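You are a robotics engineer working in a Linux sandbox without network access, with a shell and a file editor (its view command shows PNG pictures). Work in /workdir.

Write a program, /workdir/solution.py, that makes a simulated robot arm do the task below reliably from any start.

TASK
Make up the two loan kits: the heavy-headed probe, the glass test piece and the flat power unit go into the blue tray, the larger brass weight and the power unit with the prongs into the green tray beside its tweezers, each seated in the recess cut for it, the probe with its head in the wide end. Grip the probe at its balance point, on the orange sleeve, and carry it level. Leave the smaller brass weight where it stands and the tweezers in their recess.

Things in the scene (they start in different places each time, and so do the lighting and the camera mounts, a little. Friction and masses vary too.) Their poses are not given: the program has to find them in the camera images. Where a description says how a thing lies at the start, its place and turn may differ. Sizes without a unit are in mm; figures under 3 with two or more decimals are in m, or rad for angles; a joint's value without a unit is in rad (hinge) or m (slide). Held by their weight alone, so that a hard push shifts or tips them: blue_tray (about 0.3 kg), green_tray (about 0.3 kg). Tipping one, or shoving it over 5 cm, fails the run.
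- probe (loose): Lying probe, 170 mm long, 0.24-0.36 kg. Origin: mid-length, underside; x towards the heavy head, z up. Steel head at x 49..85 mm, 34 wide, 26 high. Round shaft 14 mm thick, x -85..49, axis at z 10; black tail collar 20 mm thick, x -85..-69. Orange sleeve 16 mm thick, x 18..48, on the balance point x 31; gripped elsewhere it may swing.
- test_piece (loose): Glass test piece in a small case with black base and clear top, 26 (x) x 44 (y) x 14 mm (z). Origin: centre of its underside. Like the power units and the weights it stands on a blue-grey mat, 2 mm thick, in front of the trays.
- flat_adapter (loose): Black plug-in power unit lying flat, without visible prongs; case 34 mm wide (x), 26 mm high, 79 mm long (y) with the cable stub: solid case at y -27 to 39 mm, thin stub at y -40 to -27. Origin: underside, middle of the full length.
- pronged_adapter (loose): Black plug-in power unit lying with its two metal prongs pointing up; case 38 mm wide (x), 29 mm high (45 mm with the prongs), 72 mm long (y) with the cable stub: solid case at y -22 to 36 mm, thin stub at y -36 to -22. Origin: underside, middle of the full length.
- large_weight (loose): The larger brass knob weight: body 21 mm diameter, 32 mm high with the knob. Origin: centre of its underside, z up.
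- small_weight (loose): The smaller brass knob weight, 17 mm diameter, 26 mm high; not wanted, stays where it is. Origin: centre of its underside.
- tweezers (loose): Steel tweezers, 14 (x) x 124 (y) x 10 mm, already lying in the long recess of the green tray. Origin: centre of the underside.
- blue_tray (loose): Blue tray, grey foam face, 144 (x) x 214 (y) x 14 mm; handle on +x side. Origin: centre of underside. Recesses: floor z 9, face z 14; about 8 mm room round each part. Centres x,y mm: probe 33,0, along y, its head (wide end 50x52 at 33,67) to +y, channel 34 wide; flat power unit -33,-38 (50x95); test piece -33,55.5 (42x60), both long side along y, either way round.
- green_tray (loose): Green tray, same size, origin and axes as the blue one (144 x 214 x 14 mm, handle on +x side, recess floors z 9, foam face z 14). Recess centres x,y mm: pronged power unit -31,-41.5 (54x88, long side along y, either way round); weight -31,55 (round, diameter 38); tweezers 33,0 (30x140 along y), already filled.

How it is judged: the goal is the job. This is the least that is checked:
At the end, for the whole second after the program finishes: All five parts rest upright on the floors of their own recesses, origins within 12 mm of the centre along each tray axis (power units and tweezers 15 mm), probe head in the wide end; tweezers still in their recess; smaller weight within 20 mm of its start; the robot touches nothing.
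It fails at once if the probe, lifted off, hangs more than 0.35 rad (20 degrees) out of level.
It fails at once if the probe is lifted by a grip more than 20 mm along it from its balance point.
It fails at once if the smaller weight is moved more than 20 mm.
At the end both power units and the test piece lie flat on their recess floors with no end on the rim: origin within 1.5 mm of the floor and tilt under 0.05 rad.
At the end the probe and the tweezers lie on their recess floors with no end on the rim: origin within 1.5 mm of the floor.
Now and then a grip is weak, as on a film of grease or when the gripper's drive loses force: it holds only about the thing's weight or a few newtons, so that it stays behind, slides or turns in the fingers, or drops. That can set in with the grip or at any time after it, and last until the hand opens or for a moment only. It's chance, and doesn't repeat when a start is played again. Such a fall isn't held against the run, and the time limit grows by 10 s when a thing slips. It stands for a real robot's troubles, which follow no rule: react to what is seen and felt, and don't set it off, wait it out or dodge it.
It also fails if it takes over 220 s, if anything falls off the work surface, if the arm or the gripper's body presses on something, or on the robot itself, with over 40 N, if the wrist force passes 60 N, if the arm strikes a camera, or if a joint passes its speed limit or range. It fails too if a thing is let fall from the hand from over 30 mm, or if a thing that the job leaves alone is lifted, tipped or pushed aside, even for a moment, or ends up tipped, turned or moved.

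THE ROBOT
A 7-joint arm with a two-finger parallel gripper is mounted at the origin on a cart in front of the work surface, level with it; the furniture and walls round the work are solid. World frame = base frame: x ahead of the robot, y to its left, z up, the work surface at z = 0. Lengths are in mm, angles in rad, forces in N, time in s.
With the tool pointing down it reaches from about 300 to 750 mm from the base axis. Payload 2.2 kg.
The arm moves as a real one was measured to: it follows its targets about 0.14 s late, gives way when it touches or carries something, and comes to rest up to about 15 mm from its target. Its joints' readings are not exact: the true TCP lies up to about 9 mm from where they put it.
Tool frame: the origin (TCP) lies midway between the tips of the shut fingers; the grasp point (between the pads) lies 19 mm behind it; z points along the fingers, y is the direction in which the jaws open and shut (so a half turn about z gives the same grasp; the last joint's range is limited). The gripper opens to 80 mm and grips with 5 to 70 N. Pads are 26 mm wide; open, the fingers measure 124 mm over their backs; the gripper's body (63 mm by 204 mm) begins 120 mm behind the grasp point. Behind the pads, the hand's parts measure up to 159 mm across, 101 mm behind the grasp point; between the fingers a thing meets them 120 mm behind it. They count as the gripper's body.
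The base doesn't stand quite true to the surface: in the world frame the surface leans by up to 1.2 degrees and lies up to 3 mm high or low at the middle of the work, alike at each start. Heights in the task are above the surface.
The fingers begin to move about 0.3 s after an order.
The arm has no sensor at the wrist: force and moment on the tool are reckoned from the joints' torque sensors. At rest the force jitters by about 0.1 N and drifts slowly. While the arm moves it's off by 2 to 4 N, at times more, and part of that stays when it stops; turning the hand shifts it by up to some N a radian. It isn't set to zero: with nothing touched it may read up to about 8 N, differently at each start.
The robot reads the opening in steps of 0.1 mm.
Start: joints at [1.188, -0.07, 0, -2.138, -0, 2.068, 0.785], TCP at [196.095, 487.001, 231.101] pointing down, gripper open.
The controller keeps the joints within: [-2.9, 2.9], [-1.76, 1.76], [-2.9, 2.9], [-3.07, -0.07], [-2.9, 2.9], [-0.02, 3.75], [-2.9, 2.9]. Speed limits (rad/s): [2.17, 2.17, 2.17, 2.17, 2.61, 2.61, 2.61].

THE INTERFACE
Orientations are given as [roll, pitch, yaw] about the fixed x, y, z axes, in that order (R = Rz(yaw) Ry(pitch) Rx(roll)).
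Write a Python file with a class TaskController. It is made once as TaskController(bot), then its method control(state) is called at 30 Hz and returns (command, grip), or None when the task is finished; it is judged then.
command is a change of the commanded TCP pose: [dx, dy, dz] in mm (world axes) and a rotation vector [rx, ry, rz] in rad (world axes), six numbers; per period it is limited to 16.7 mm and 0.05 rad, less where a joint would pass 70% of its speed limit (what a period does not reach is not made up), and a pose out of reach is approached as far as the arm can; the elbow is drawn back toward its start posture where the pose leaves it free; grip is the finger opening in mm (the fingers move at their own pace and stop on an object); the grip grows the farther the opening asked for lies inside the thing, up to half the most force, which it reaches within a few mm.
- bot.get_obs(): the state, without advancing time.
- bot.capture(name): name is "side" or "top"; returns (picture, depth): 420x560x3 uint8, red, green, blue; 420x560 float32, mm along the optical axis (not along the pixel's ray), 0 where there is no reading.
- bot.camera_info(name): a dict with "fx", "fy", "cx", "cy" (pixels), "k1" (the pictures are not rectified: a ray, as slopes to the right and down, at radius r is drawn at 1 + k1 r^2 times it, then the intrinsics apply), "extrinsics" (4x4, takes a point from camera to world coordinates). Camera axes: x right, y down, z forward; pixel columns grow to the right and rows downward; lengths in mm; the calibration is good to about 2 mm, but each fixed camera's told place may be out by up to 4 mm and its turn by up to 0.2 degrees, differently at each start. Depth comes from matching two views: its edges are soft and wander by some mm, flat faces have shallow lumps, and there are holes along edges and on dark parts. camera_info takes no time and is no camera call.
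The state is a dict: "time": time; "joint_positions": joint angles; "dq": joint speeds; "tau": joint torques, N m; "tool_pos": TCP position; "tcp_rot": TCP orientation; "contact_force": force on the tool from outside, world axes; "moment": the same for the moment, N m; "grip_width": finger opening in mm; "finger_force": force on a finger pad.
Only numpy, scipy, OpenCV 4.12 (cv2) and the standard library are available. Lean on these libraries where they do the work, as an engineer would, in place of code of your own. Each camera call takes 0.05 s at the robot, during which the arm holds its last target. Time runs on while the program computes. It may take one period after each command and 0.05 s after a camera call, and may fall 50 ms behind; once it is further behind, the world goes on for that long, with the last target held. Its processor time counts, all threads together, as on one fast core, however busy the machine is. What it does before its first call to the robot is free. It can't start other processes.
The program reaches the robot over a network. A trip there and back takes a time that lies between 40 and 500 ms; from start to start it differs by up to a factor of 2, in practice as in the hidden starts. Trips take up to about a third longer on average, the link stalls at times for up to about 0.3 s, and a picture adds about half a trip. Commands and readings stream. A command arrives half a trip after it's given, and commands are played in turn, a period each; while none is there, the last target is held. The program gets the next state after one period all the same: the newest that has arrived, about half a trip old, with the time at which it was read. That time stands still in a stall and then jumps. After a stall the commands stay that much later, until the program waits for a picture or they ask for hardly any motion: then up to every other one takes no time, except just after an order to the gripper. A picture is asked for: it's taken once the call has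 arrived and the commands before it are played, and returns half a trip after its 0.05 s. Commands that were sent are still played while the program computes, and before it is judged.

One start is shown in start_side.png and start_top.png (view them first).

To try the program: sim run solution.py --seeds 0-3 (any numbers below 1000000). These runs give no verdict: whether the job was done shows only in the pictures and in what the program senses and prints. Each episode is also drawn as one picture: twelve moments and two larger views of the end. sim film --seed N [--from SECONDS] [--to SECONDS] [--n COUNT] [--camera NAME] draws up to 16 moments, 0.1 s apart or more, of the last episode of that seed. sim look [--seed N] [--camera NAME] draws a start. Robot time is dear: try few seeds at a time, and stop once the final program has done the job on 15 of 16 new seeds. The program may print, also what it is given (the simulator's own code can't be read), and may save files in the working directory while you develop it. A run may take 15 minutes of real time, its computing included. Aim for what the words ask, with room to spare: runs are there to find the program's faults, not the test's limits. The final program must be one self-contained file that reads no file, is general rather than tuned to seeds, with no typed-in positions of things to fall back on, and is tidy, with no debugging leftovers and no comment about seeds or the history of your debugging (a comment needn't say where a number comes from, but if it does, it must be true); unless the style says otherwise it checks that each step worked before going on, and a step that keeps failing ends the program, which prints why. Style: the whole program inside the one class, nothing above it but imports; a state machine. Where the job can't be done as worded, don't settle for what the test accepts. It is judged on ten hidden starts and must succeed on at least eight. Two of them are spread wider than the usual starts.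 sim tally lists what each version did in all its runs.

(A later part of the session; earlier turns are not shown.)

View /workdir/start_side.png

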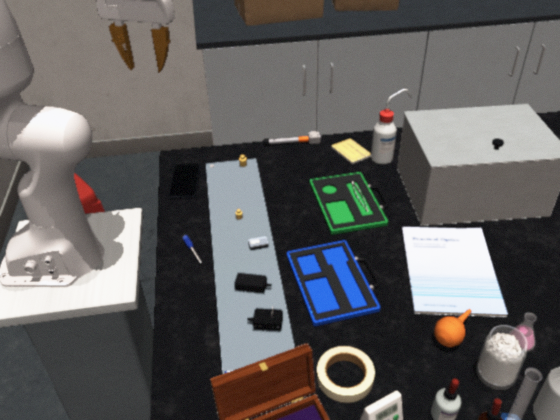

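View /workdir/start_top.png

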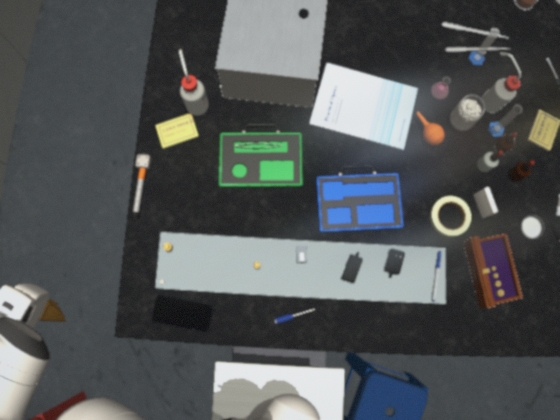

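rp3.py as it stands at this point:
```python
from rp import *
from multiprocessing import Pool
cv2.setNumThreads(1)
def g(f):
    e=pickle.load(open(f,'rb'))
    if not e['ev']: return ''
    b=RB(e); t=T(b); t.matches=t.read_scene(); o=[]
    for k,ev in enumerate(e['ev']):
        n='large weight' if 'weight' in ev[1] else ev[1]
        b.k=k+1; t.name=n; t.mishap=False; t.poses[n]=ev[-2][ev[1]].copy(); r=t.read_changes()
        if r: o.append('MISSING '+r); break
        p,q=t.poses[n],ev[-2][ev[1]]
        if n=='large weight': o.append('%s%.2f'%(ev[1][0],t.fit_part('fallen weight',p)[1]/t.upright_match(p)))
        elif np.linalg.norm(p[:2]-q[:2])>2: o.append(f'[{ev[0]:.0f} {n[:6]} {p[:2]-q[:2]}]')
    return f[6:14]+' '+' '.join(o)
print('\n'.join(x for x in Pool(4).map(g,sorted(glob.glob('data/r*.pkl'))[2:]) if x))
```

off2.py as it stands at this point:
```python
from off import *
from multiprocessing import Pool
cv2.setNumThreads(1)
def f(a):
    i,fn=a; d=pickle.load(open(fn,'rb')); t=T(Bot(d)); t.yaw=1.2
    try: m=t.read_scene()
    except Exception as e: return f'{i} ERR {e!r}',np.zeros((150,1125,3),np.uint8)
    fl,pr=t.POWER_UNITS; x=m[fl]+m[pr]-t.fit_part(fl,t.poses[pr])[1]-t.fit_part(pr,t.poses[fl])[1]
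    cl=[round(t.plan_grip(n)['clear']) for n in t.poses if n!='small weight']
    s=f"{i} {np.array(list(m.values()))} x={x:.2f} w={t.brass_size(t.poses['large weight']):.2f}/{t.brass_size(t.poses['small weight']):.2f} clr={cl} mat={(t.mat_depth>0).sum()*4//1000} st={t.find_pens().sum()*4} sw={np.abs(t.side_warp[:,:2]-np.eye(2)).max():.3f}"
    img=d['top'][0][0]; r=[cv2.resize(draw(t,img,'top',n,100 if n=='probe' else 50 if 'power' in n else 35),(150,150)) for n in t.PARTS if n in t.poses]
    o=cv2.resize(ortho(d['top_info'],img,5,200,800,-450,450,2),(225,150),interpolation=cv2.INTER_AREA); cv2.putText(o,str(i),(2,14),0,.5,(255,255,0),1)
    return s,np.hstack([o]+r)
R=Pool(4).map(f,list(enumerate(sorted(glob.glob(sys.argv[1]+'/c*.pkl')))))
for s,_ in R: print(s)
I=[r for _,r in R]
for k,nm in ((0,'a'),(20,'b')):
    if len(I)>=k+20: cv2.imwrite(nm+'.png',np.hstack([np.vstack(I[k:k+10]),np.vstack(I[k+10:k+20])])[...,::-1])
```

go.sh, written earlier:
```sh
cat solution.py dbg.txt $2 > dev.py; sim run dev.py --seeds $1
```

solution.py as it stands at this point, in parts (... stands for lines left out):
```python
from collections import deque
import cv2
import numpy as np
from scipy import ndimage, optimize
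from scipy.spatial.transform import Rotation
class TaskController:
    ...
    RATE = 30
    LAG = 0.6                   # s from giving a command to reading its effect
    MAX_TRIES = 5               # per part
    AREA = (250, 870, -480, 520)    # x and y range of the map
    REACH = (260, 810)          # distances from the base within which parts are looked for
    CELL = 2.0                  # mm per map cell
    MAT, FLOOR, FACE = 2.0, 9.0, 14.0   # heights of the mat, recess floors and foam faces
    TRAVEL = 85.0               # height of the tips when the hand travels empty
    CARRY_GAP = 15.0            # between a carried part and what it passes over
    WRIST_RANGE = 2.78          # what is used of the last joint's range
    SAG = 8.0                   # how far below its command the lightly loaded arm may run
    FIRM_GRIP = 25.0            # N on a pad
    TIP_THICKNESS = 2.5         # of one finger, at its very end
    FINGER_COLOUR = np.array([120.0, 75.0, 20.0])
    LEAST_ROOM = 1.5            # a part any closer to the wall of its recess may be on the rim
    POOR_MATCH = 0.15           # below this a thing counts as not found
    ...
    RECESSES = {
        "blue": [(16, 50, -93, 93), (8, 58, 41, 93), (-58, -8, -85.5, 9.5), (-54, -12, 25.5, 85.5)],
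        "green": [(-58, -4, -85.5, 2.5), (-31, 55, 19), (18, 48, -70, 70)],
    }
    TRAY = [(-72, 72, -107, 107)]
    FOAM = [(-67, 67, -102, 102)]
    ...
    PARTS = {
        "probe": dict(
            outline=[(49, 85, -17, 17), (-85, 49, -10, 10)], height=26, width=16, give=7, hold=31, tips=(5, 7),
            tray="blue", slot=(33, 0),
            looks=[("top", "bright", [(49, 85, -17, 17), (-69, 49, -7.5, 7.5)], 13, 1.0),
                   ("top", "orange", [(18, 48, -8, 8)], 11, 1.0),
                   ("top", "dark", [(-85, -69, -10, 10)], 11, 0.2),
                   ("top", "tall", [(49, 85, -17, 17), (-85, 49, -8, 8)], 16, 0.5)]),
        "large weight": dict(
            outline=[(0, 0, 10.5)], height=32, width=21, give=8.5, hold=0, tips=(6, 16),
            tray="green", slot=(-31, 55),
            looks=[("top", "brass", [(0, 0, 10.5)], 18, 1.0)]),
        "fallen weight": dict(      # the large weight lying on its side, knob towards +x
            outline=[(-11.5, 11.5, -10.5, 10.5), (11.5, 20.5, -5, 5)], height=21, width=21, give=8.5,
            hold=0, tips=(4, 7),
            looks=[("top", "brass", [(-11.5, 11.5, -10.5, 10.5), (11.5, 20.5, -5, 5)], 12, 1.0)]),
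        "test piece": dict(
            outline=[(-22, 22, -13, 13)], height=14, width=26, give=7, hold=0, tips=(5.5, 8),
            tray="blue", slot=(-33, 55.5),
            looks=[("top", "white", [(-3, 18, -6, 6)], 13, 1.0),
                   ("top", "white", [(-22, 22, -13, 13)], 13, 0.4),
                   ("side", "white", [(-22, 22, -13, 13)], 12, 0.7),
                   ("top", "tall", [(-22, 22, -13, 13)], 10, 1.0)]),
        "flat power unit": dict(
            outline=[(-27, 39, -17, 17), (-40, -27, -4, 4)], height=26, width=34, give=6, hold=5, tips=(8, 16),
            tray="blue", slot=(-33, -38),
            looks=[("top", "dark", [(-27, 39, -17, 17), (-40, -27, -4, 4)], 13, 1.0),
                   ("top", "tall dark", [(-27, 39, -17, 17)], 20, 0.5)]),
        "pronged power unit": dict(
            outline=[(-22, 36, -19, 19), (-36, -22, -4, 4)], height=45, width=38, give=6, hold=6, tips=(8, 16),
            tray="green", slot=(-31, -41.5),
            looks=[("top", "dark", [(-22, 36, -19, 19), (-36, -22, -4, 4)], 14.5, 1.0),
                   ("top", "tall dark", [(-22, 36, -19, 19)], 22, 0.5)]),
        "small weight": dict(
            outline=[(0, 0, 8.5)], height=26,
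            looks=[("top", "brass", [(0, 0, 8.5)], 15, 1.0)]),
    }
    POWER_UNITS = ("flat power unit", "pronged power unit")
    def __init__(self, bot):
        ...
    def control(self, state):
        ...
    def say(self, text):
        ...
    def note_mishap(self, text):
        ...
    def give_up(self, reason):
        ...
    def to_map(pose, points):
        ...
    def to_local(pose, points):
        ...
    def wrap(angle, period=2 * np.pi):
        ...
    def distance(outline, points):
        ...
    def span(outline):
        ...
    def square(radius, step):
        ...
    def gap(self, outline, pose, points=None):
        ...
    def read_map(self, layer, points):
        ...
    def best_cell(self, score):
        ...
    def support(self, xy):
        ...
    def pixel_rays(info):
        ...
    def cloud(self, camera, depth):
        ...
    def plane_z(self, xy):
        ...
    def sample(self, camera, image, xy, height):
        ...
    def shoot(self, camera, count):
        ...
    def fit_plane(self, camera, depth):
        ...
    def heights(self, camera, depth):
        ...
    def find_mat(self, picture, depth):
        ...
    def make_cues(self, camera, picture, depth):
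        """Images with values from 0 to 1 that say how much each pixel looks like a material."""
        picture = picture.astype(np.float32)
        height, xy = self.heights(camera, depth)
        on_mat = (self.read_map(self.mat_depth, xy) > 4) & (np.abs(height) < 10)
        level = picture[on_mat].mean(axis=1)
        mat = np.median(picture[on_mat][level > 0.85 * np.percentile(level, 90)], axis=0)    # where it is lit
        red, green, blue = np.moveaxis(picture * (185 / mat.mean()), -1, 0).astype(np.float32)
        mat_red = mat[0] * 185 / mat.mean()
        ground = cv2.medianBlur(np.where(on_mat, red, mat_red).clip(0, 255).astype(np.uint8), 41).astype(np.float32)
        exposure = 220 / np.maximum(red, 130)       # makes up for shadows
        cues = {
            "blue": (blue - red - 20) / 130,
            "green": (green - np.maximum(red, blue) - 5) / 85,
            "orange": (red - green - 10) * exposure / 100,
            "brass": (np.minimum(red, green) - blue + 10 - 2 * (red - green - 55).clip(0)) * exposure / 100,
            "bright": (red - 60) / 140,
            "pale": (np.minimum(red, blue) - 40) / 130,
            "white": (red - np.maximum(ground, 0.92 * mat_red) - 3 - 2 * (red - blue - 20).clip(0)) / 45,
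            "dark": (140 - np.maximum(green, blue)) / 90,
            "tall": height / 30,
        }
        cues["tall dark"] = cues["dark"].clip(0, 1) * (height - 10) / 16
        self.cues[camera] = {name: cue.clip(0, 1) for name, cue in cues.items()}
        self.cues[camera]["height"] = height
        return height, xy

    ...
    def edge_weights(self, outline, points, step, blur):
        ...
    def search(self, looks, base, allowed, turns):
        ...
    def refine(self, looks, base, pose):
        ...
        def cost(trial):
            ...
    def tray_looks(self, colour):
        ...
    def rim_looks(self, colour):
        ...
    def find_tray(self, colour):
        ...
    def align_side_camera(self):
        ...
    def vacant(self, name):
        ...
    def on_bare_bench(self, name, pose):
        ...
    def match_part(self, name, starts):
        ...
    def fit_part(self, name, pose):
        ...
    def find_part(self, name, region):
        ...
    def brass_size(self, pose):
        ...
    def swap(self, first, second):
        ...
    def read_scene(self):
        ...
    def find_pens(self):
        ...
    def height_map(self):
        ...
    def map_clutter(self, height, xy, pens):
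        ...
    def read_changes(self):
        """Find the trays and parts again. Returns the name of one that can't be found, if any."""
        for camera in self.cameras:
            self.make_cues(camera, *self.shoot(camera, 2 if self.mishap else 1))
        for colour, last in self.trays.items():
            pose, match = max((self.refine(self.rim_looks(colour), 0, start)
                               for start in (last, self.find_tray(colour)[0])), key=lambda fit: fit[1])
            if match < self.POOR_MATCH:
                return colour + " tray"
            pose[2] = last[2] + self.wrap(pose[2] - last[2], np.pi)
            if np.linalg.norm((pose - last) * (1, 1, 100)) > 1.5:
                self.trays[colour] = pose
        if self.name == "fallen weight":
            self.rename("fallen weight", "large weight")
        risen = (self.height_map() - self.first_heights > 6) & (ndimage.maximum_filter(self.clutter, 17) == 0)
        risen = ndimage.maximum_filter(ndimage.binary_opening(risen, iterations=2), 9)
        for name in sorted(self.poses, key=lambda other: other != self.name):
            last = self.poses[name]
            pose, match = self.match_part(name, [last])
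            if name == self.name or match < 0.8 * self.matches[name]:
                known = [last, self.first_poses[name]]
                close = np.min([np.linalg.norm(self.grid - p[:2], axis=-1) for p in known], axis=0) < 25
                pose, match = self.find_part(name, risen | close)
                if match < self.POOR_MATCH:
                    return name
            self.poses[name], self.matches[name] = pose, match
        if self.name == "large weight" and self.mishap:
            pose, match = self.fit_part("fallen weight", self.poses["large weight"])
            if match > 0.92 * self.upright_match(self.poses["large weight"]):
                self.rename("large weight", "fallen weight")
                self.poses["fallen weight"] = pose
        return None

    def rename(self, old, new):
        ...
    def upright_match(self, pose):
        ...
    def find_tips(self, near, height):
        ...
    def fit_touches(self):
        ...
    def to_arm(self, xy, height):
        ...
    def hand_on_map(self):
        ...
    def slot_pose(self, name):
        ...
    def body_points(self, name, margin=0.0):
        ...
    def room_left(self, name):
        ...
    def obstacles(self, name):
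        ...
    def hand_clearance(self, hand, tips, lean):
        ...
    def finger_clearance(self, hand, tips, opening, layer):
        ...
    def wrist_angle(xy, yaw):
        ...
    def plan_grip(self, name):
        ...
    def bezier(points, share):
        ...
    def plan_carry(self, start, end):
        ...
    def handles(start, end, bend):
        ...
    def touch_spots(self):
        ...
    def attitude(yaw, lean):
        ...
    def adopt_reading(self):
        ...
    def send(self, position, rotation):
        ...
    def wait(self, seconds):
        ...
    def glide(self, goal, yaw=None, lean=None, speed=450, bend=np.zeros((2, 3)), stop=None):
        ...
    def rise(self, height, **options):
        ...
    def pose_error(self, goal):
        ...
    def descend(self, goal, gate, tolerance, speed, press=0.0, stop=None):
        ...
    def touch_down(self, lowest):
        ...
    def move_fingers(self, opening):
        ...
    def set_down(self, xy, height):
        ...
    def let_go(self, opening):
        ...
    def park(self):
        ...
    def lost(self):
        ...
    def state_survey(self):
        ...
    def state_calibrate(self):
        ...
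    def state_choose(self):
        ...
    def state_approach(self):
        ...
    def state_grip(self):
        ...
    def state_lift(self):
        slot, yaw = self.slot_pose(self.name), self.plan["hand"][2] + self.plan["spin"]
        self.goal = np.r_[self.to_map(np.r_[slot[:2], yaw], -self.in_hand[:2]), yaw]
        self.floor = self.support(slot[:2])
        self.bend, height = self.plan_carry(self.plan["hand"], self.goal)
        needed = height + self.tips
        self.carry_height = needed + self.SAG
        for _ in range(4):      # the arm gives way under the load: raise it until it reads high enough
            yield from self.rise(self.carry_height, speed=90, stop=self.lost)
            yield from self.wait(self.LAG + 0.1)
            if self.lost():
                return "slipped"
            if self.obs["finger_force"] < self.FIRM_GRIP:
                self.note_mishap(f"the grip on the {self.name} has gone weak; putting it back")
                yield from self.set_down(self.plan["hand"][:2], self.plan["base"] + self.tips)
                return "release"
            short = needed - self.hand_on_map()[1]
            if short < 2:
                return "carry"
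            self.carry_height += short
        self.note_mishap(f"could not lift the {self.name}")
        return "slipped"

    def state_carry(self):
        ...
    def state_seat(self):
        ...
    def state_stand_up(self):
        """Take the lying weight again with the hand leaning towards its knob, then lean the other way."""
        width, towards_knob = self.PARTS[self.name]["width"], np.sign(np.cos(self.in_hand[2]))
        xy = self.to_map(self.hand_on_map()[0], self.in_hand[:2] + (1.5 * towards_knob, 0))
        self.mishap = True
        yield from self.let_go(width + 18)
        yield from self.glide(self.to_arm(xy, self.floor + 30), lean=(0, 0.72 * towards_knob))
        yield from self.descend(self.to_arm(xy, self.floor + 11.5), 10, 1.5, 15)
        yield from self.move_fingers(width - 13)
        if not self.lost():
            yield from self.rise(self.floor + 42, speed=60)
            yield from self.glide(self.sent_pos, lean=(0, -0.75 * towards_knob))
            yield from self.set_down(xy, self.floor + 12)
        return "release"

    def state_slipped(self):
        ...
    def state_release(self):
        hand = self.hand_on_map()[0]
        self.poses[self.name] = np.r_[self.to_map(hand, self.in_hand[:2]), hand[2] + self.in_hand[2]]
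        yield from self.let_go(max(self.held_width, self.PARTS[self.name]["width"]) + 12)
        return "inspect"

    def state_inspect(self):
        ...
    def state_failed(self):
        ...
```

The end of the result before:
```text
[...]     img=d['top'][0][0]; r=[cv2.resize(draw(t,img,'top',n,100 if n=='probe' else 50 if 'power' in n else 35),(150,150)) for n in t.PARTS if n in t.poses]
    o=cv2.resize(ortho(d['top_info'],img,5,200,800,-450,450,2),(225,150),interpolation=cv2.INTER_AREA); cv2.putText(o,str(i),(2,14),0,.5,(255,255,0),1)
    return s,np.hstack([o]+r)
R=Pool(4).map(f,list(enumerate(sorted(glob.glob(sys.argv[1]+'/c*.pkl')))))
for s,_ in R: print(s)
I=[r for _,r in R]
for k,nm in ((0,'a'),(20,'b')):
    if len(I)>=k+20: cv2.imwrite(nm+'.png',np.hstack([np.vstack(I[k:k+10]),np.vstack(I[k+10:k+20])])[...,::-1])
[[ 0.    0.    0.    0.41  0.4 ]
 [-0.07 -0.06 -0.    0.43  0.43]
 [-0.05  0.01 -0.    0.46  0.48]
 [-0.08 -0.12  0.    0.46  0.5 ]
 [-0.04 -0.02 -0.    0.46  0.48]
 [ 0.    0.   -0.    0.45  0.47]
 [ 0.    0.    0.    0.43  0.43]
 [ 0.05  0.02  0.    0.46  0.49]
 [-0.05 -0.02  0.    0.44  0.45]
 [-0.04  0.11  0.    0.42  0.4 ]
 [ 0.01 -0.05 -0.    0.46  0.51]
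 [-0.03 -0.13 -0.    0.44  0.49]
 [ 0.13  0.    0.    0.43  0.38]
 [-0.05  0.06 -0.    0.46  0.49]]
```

```bash
cd /workdir && python3 - <<'E'
s=open('solution.py').read()
def r(a,b):
    global s
    assert s.count(a)==1,a; s=s.replace(a,b)
r("""        exposure = 220 / np.maximum(red, 130)       # makes up for shadows
""","""        shade = (mat_red / ground.clip(1)).clip(1, 1.6)     # makes up for shadows on the mat
""")
r('"orange": (red - green - 10) * exposure / 100,','"orange": (red - green - 10) / np.maximum(0.45 * red, 60),')
r('.clip(0)) * exposure / 100,','.clip(0)) * shade / 100,')
r("match > 0.92 * self.upright_match","match > 0.89 * self.upright_match")
r("self.in_hand[:2] + (1.5 * towards_knob, 0))","self.in_hand[:2])")
r("""        yield from self.move_fingers(width - 13)
        if not""","""        yield from self.move_fingers(width - 17)    # only a corner of each pad bears on it, and sinks in
        if not""")
open('solution.py','w').write(s)
E
python3 rp3.py; python3 off2.py old | cut -c1-110; python3 off2.py data | cut -c1-110
```

View /workdir/a.png

View /workdir/b.png

```text
18980143 l0.76
18980292 l0.72 [75 test p [ 0.08 -2.08]]
18981495 l0.67 l0.66 l0.65 l0.66
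19325434 l0.95 l0.96 l0.95 l0.95
19326802 l0.58 l0.72
19327287 l0.69
19327332 l0.72
19511310 l0.68
19517946 l0.68
20095223 f1.05 l0.63 l0.69
20095238 l0.77 l0.75
20883904 l0.77 [110 test p [1.51 2.9 ]] [128 flat p [-5.    3.11]] [138 flat p [-3.9   2.09]] [149 flat p [  0.52 -11.78]]
20884176 l0.73
20885187 l0.74 [168 pronge [-13.41  -0.09]]
20885533 l0.70 [99 test p [-10.56  -8.88]]
21727527 f1.03 l0.63 l0.74
21727537 f1.07 f1.08 f1.07 f1.07 f1.06 f1.08
21727541 f1.08 l0.57 l0.68 [173 pronge [ -0.53 -14.15]] [202 pronge [ -0.39 -14.45]]
23429682 l0.80
23429703 l0.76
23429745 l0.78 f0.83 f1.03 f1.03 f1.04 f1.04 f1.05
23802625 l0.77
0 [0.69 0.61 0.99 0.46 0.58 0.56 0.58 0.58 0.41] x=0.23 w=0.92/0.66 clr=[12, 12, 12, 12, 12] mat=108 st=1788 s
1 [0.65 0.54 0.98 0.44 0.52 0.57 0.64 0.56 0.37] x=0.23 w=0.88/0.64 clr=[12, 12, 12, 12, 12] mat=110 st=1820 s
2 [0.58 0.58 0.98 0.43 0.5  0.57 0.58 0.52 0.4 ] x=0.21 w=0.83/0.60 clr=[12, 12, 12, 12, 12] mat=110 st=1816 s
3 [0.62 0.53 0.98 0.46 0.53 0.48 0.54 0.61 0.28] x=0.21 w=0.94/0.63 clr=[12, 12, 12, 12, 12] mat=109 st=1796 s
4 [0.67 0.59 0.99 0.46 0.5  0.56 0.64 0.61 0.33] x=0.22 w=0.84/0.55 clr=[12, 12, 12, 12, 12] mat=108 st=1792 s
5 [0.64 0.58 0.98 0.46 0.53 0.57 0.56 0.54 0.26] x=0.19 w=0.82/0.62 clr=[12, 12, 12, 12, 12] mat=107 st=1788 s
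6 [0.56 0.62 0.99 0.41 0.59 0.54 0.57 0.53 0.24] x=0.21 w=0.86/0.63 clr=[12, 12, 12, 12, 12] mat=108 st=1788 s
7 [0.6  0.54 0.97 0.41 0.41 0.47 0.55 0.52 0.35] x=0.15 w=0.84/0.58 clr=[12, 12, 12, 12, 6] mat=108 st=1784 sw
8 [0.69 0.62 0.99 0.43 0.52 0.59 0.6  0.56 0.39] x=0.30 w=0.80/0.59 clr=[12, 12, 12, 12, 12] mat=107 st=1764 s
9 [0.6  0.6  0.99 0.43 0.54 0.56 0.56 0.56 0.43] x=0.28 w=0.87/0.61 clr=[12, 12, 12, 12, 12] mat=108 st=1792 s
10 [0.64 0.56 0.98 0.44 0.5  0.54 0.6  0.55 0.45] x=0.30 w=0.82/0.58 clr=[12, 12, 12, 12, 8] mat=109 st=1788 s
11 [0.68 0.57 0.98 0.47 0.51 0.51 0.66 0.63 0.36] x=0.14 w=0.88/0.60 clr=[12, 12, 12, 12, 12] mat=109 st=1812 
12 [0.63 0.51 0.99 0.46 0.49 0.47 0.59 0.52 0.37] x=0.25 w=0.90/0.61 clr=[12, 12, 12, 12, 12] mat=108 st=1788 
13 [0.64 0.51 0.98 0.46 0.45 0.45 0.58 0.56 0.43] x=0.17 w=0.87/0.59 clr=[12, 12, 12, 12, 12] mat=108 st=1784 
14 [0.68 0.62 0.99 0.46 0.52 0.59 0.6  0.65 0.38] x=0.23 w=0.87/0.63 clr=[12, 12, 12, 12, 12] mat=110 st=1812 
15 [0.58 0.51 0.97 0.42 0.48 0.48 0.55 0.52 0.29] x=0.18 w=0.86/0.58 clr=[12, 12, 12, 12, 12] mat=108 st=1780 
16 [0.69 0.54 0.99 0.45 0.5  0.5  0.63 0.57 0.4 ] x=0.11 w=0.92/0.56 clr=[12, 12, 12, 12, 12] mat=110 st=1812 
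17 [0.59 0.63 0.98 0.49 0.53 0.44 0.54 0.52 0.44] x=0.25 w=0.96/0.68 clr=[12, 12, 12, 12, 12] mat=108 st=1784 
0 [0.56 0.4  0.98 0.4  0.51 0.56 0.65 0.64 0.37] x=0.22 w=0.92/0.63 clr=[12, 12, 12, 12, 12] mat=108 st=1788 s
1 [0.66 0.54 0.99 0.47 0.53 0.57 0.64 0.58 0.41] x=0.16 w=0.90/0.62 clr=[12, 12, 12, 12, 12] mat=110 st=1816 s
2 [0.68 0.61 0.98 0.43 0.51 0.46 0.6  0.59 0.35] x=0.17 w=1.02/0.70 clr=[12, 12, 12, 12, 12] mat=108 st=1792 s
3 [0.67 0.63 0.99 0.43 0.48 0.56 0.61 0.61 0.4 ] x=0.22 w=0.84/0.58 clr=[12, 12, 12, 12, 12] mat=108 st=1792 s
4 [0.63 0.56 0.99 0.39 0.52 0.55 0.6  0.55 0.36] x=0.16 w=0.83/0.55 clr=[12, 12, 12, 12, 12] mat=107 st=1764 s
5 [0.67 0.6  0.98 0.45 0.51 0.5  0.68 0.64 0.37] x=0.16 w=0.88/0.67 clr=[12, 12, 12, 12, 12] mat=108 st=1792 s
6 [0.54 0.5  0.98 0.46 0.25 0.54 0.66 0.65 0.35] x=0.10 w=0.92/0.64 clr=[12, 12, 12, 12, 12] mat=109 st=1788 s
7 [0.63 0.51 0.98 0.48 0.4  0.46 0.52 0.52 0.37] x=0.08 w=0.89/0.61 clr=[12, 8, 12, 12, 12] mat=108 st=1800 sw
8 [0.59 0.58 0.99 0.46 0.52 0.51 0.67 0.56 0.39] x=0.20 w=0.90/0.59 clr=[12, 12, 12, 12, 5] mat=110 st=1812 sw
9 [0.67 0.55 0.98 0.47 0.41 0.46 0.6  0.55 0.4 ] x=0.15 w=0.89/0.58 clr=[12, 12, 12, 12, 12] mat=106 st=1760 s
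10 [0.63 0.53 0.98 0.44 0.58 0.55 0.58 0.55 0.4 ] x=0.17 w=0.89/0.63 clr=[12, 12, 12, 12, 12] mat=111 st=1792 
11 [0.64 0.54 0.99 0.45 0.55 0.51 0.56 0.55 0.43] x=0.24 w=0.91/0.64 clr=[12, 12, 12, 12, 7] mat=110 st=1816 s
12 [0.66 0.54 0.98 0.44 0.5  0.51 0.6  0.6  0.35] x=0.12 w=0.89/0.63 clr=[12, 12, 12, 12, 12] mat=108 st=1792 
13 [0.62 0.52 0.98 0.44 0.38 0.45 0.61 0.5  0.39] x=0.11 w=0.93/0.60 clr=[12, 12, 12, 12, 12] mat=109 st=1788 
14 [0.62 0.49 0.98 0.43 0.46 0.47 0.56 0.5  0.39] x=0.14 w=0.89/0.59 clr=[12, 12, 12, 12, 12] mat=108 st=1784 
15 [0.61 0.51 0.98 0.44 0.41 0.4  0.53 0.51 0.38] x=0.15 w=0.75/0.55 clr=[12, 12, 12, 12, 12] mat=106 st=1768 
16 [0.65 0.62 0.98 0.47 0.51 0.54 0.54 0.55 0.38] x=0.05 w=0.92/0.66 clr=[12, 12, 10, 12, 12] mat=109 st=1816 
17 [0.67 0.64 0.99 0.45 0.53 0.54 0.61 0.56 0.39] x=0.27 w=0.88/0.59 clr=[12, 12, 12, 12, 12] mat=110 st=1816 
18 [0.66 0.49 0.98 0.46 0.5  0.58 0.54 0.58 0.39] x=0.23 w=0.85/0.61 clr=[12, 12, 12, 12, 12] mat=108 st=0 sw=
19 [0.65 0.53 0.98 0.46 0.47 0.56 0.64 0.62 0.38] x=0.19 w=0.91/0.60 clr=[12, 12, 12, 12, 12] mat=110 st=1816 
20 [0.66 0.52 0.98 0.44 0.46 0.31 0.57 0.49 0.35] x=0.16 w=0.92/0.62 clr=[12, 12, 12, 12, 12] mat=107 st=1764 
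21 [0.6  0.57 0.98 0.46 0.42 0.45 0.5  0.54 0.41] x=0.10 w=0.96/0.67 clr=[12, 12, 12, 12, 10] mat=108 st=1792 
22 [0.6  0.56 0.98 0.46 0.41 0.45 0.57 0.51 0.36] x=0.21 w=0.88/0.62 clr=[12, 12, 8, 12, 12] mat=109 st=1768 s
23 [0.6  0.48 0.97 0.44 0.43 0.42 0.53 0.49 0.39] x=0.19 w=0.85/0.61 clr=[12, 12, 12, 12, 12] mat=109 st=1808 
24 [0.64 0.54 0.99 0.45 0.46 0.3  0.66 0.58 0.39] x=0.10 w=0.99/0.61 clr=[12, 12, 12, 12, 12] mat=108 st=1788 
25 [0.61 0.53 0.98 0.46 0.45 0.46 0.53 0.52 0.42] x=0.21 w=0.88/0.65 clr=[12, 12, 12, 12, 12] mat=105 st=1740 
26 [0.63 0.5  0.98 0.48 0.49 0.58 0.6  0.59 0.45] x=0.29 w=0.92/0.60 clr=[12, 12, 12, 12, 12] mat=110 st=1812 
27 [0.63 0.59 0.98 0.44 0.46 0.49 0.56 0.54 0.43] x=0.20 w=0.94/0.60 clr=[12, 12, 12, 12, 12] mat=108 st=1788 
28 [0.65 0.52 0.98 0.46 0.44 0.45 0.59 0.57 0.38] x=0.19 w=0.94/0.64 clr=[12, 12, 12, 12, 12] mat=108 st=1796 
29 [0.57 0.61 0.98 0.47 0.45 0.52 0.56 0.54 0.43] x=0.13 w=0.94/0.67 clr=[12, 12, 12, 12, 12] mat=111 st=1816 
30 [0.62 0.55 0.98 0.48 0.47 0.51 0.59 0.61 0.4 ] x=0.26 w=0.96/0.70 clr=[12, 12, 12, 12, 12] mat=106 st=1764 
31 [0.67 0.52 0.99 0.44 0.51 0.5  0.57 0.53 0.4 ] x=0.16 w=0.83/0.57 clr=[12, 12, 12, 12, 12] mat=110 st=1816 
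32 [0.61 0.53 0.98 0.45 0.43 0.47 0.65 0.6  0.41] x=0.14 w=0.92/0.62 clr=[12, 12, 12, 12, 12] mat=106 st=1768 
33 [0.68 0.53 0.99 0.45 0.47 0.54 0.64 0.58 0.36] x=0.18 w=0.83/0.58 clr=[12, 12, 12, 12, 12] mat=109 st=1816 
34 [0.62 0.48 0.99 0.47 0.51 0.54 0.66 0.64 0.37] x=0.29 w=0.95/0.67 clr=[12, 12, 12, 12, 12] mat=110 st=1808 
35 [0.68 0.51 0.98 0.4  0.47 0.5  0.63 0.64 0.38] x=0.23 w=0.87/0.63 clr=[12, 12, 12, 12, 12] mat=110 st=1788 
36 [0.64 0.52 0.98 0.48 0.46 0.5  0.64 0.54 0.4 ] x=0.27 w=0.90/0.66 clr=[12, 12, 12, 12, 12] mat=108 st=1760 
37 [0.6  0.57 0.98 0.47 0.51 0.55 0.57 0.53 0.34] x=0.25 w=0.76/0.59 clr=[12, 4, 12, 12, 12] mat=110 st=1812 s
38 [0.66 0.61 0.99 0.43 0.58 0.53 0.62 0.59 0.37] x=0.23 w=0.92/0.64 clr=[12, 12, 12, 12, 12] mat=110 st=1812 
39 [0.68 0.55 0.98 0.42 0.48 0.61 0.67 0.62 0.39] x=0.26 w=0.86/0.62 clr=[12, 12, 12, 10, 12] mat=108 st=1788
```

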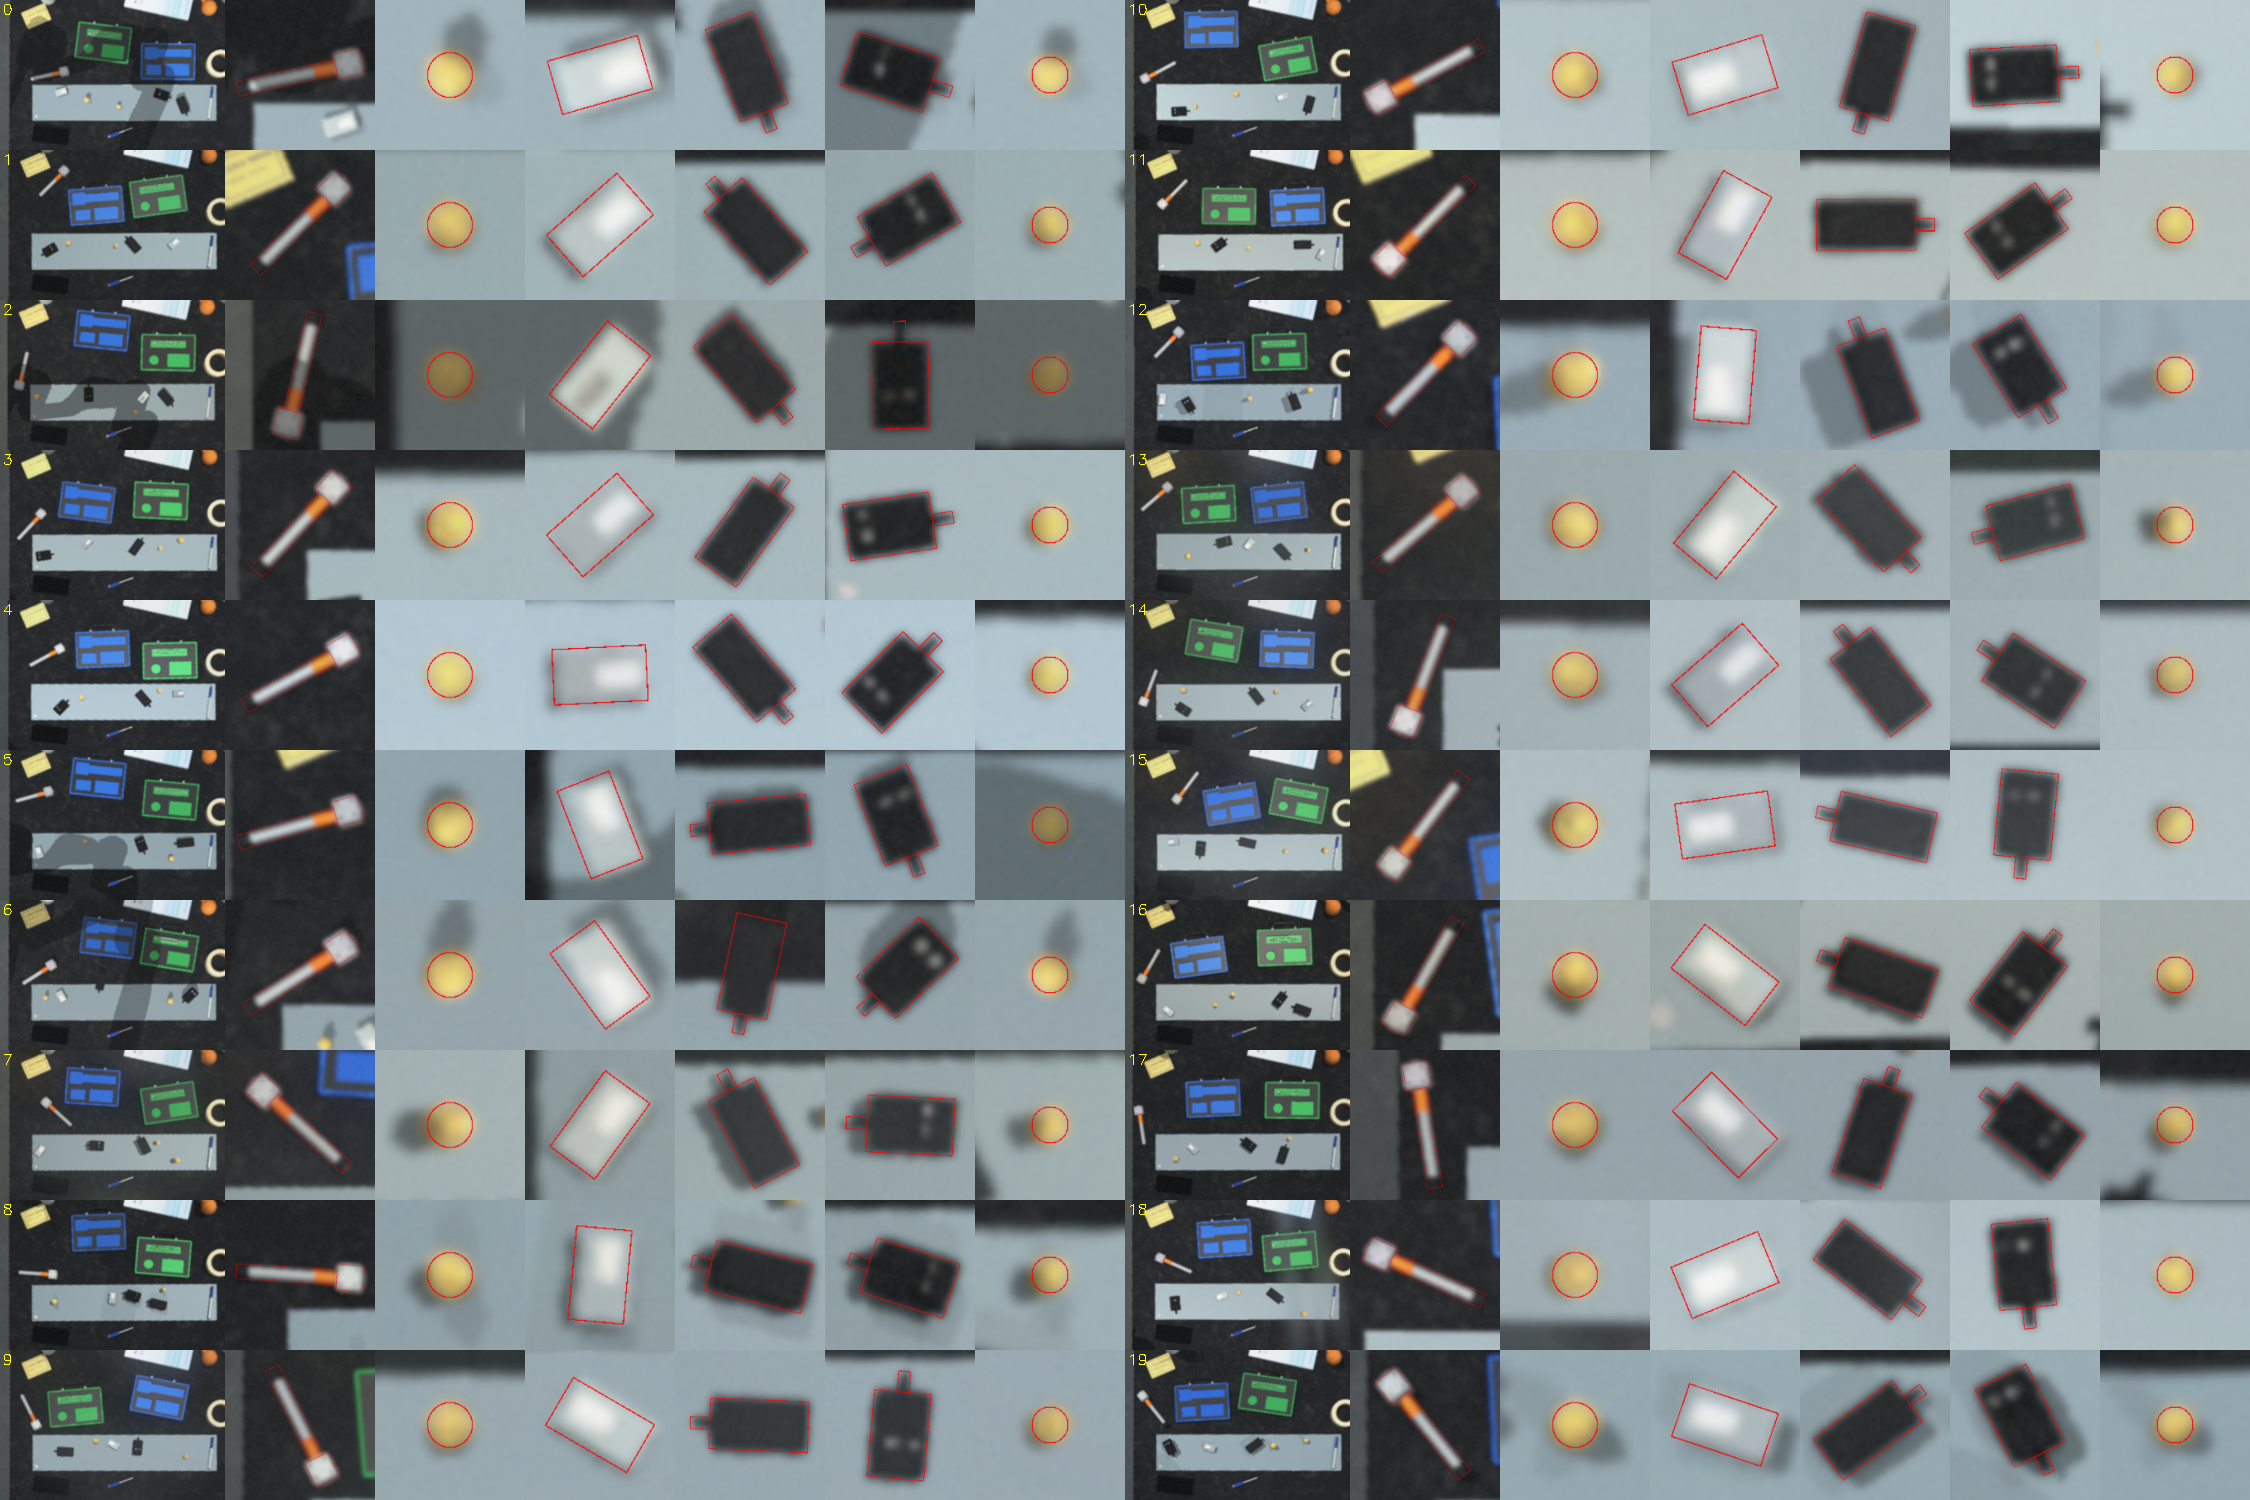

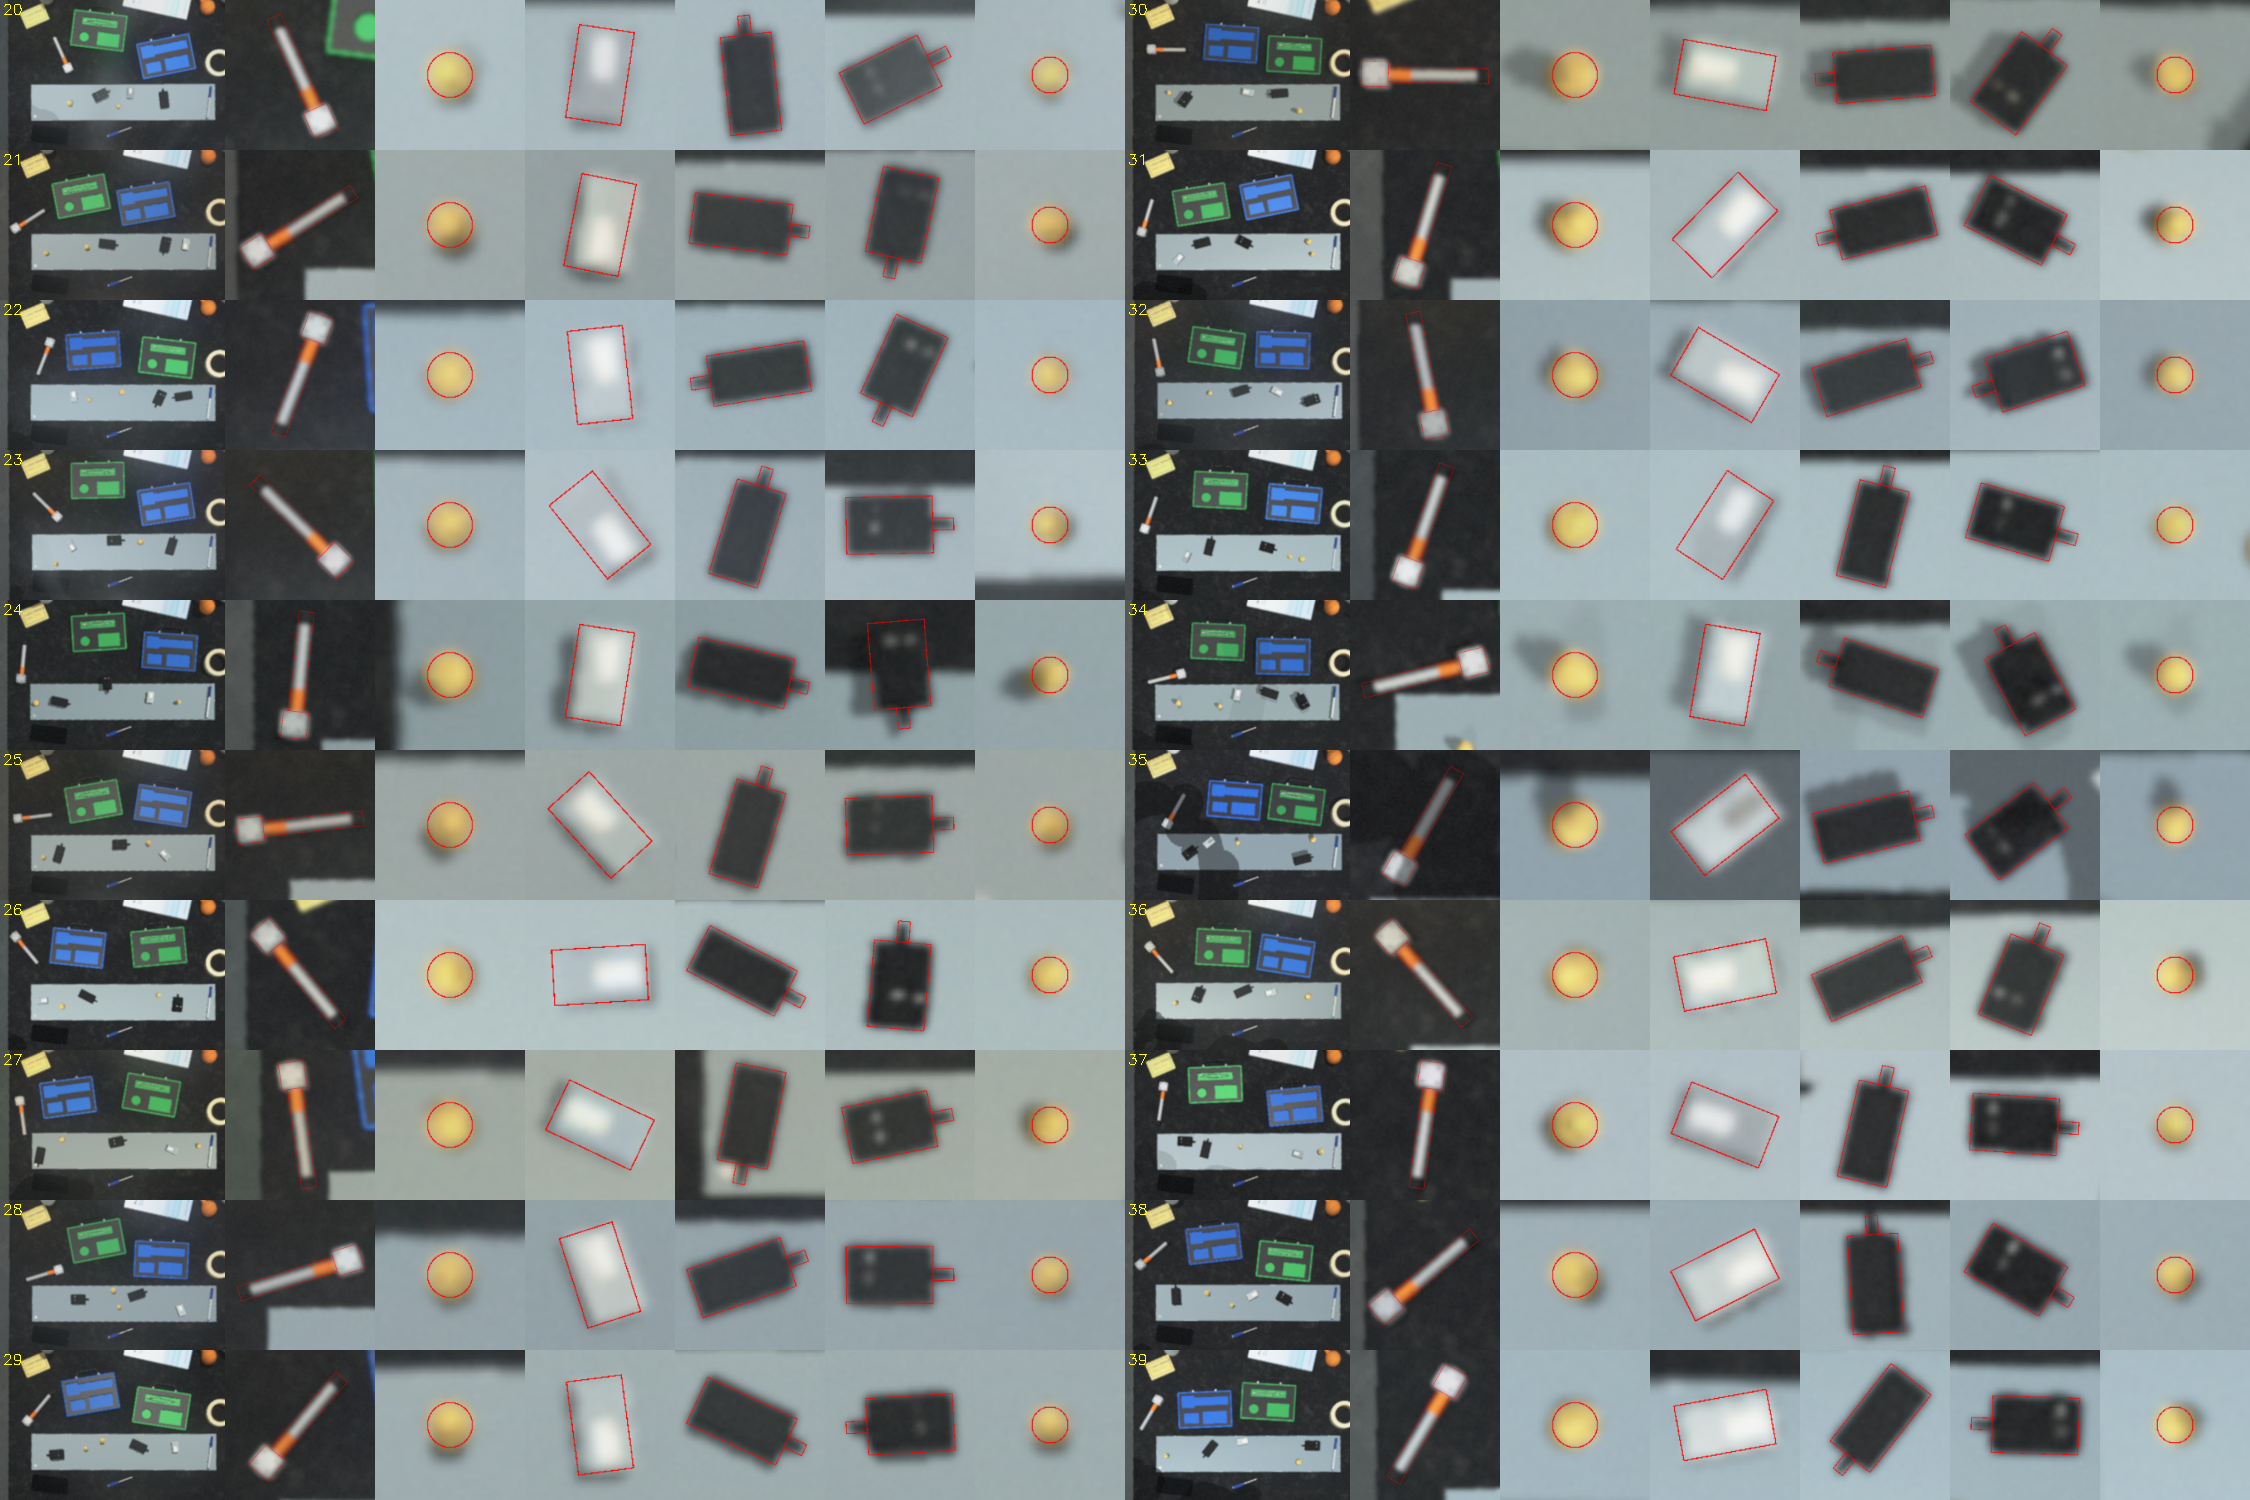

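```bash
cd /workdir && cat drop.txt; bash go.sh 203 2>&1 | cut -c1-190
```

```text

Dbg=TaskController
class TaskController(Dbg):
    def __init__(s,bot):
        super().__init__(bot); s.rng=np.random.default_rng(); s.hold=0
        s.drops={n:s.rng.uniform(.2,.5) for n in ['large weight',str(s.rng.choice(['flat power unit','pronged power unit']))]}
    def control(s,st):
        r=super().control(st)
        if r is None: return r
        if s.state=='carry' and s.name in s.drops:
            a,b=s.plan['hand'][:2],s.goal[:2]; f=1-np.linalg.norm(s.sent_pos[:2]-b)/np.linalg.norm(a-b)
            if f>s.drops[s.name]: s.say(f'TESTDROP {s.name} {f:.2f}'); del s.drops[s.name]; s.hold=10
        if s.hold: s.hold-=1; return r[0],s.PARTS[s.name]['width']+3
        return r
    def upright_match(s,p):
        m=super().upright_match(p); s.say(f"  upright {m:.2f} fallen {s.fit_part('fallen weight',p)[1]:.2f}"); return m
seed 203: ran (130.12 s, 5.97 s of it while the program computed)
  peaks (forces smoothed over 0.04 s; joint_speed as a share of its limit): {'wrist_N': 8.43, 'joint_speed': 0.62}
  printed:
      22.3 s  touch [  5.3 -12.2  -0.4] m=0.29 [-3.3 -0.3  0.7] m=0.38 [-0.5  0.1  0.9] m=0.33 [ 0.3 -1.  -0.5] m=0.33 
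      30.4 s  GRIP probe [493.6  362.99   2.9 ] spin -1.4 lean (-0.1, 0) clr 12 3.2s True err=[-1.5  0.9 -0.1 -0.2 -0.1  0.2] w=12.8 f=35 tips=5.0
      39.6 s    seat h=44 3.5s True err=[-2.1  0.2  0.3  0.1  0.4  0.1]
      45.0 s    RES probe d=[ 0.2 -0.2] dd=[-2.  -0.1] yaw=-0.005 room=6.6 m=0.49 {}
      45.0 s  probe: seated, 6.6 mm from the nearest wall
      52.2 s  GRIP large weight [411.39 301.29   1.57] spin 0.0 lean (0, 0) clr 12 3.7s True err=[-0.2 -0.4 -1.   0.1 -0.  -0.1] w=17.2 f=35 tips=6.4
      60.9 s    seat h=37 3.2s True err=[-1.5 -0.8  0.6 -0.6  0.2  0. ]
      66.2 s    RES large weight d=[0.1 5.8] dd=[-1.6  5. ] yaw=1.556 room=2.9 m=0.57 {}
      66.2 s  large weight: seated, 2.9 mm from the nearest wall
      74.4 s  GRIP test piece [ 411.63 -118.9     2.47] spin -1.0 lean (0, 0) clr 12 3.8s True err=[-1.5  0.2 -1.  -0.1 -0.1  0.2] w=23.4 f=35 tips=5.9
      81.7 s    seat h=37 3.8s True err=[-1.3 -1.  -0.5 -0.6 -0.   0.2]
      86.5 s    RES test piece d=[-0.3  3. ] dd=[-1.7  2. ] yaw=0.020 room=4.8 m=0.36 {}
      86.5 s  test piece: seated, 4.8 mm from the nearest wall
      94.8 s  GRIP flat power unit [ 408.83 -209.      0.69] spin 0.8 lean (0, 0) clr 12 3.7s True err=[-1.3 -0.4 -1.  -0.4  0.1  0.3] w=31.8 f=35 tips=8.4
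     102.3 s    seat h=37 3.9s True err=[-0.7  0.  -0.   0.2 -0.2 -0.1]
     107.1 s    RES flat power unit d=[ 1.6 -3.5] dd=[ 0.7 -3.5] yaw=-0.014 room=4.1 m=0.40 {}
     107.1 s  flat power unit: seated, 4.1 mm from the nearest wall
     114.1 s  GRIP pronged power unit [422.01  95.71   0.01] spin 1.5 lean (0, 0) clr 12 3.9s True err=[-0.4 -0.1 -0.9  0.5  0.  -0.2] w=35.9 f=35 tips=8.4
     122.6 s    seat h=37 3.5s True err=[-1.1 -0.  -0.8 -0.4  0.1  0.3]
     128.2 s    RES pronged power unit d=[ 2.8 -0.3] dd=[ 1.6 -0.3] yaw=0.019 room=4.5 m=0.44 {}
     128.2 s  pronged power unit: seated, 4.5 mm from the nearest wall
     128.6 s  all five parts are seated
    tag 25308373 tries [1, 1, 0, 1, 1, 1, 0]
seed 203 drawn, picture: /workdir/pics/film_95_203.png
1 run
```

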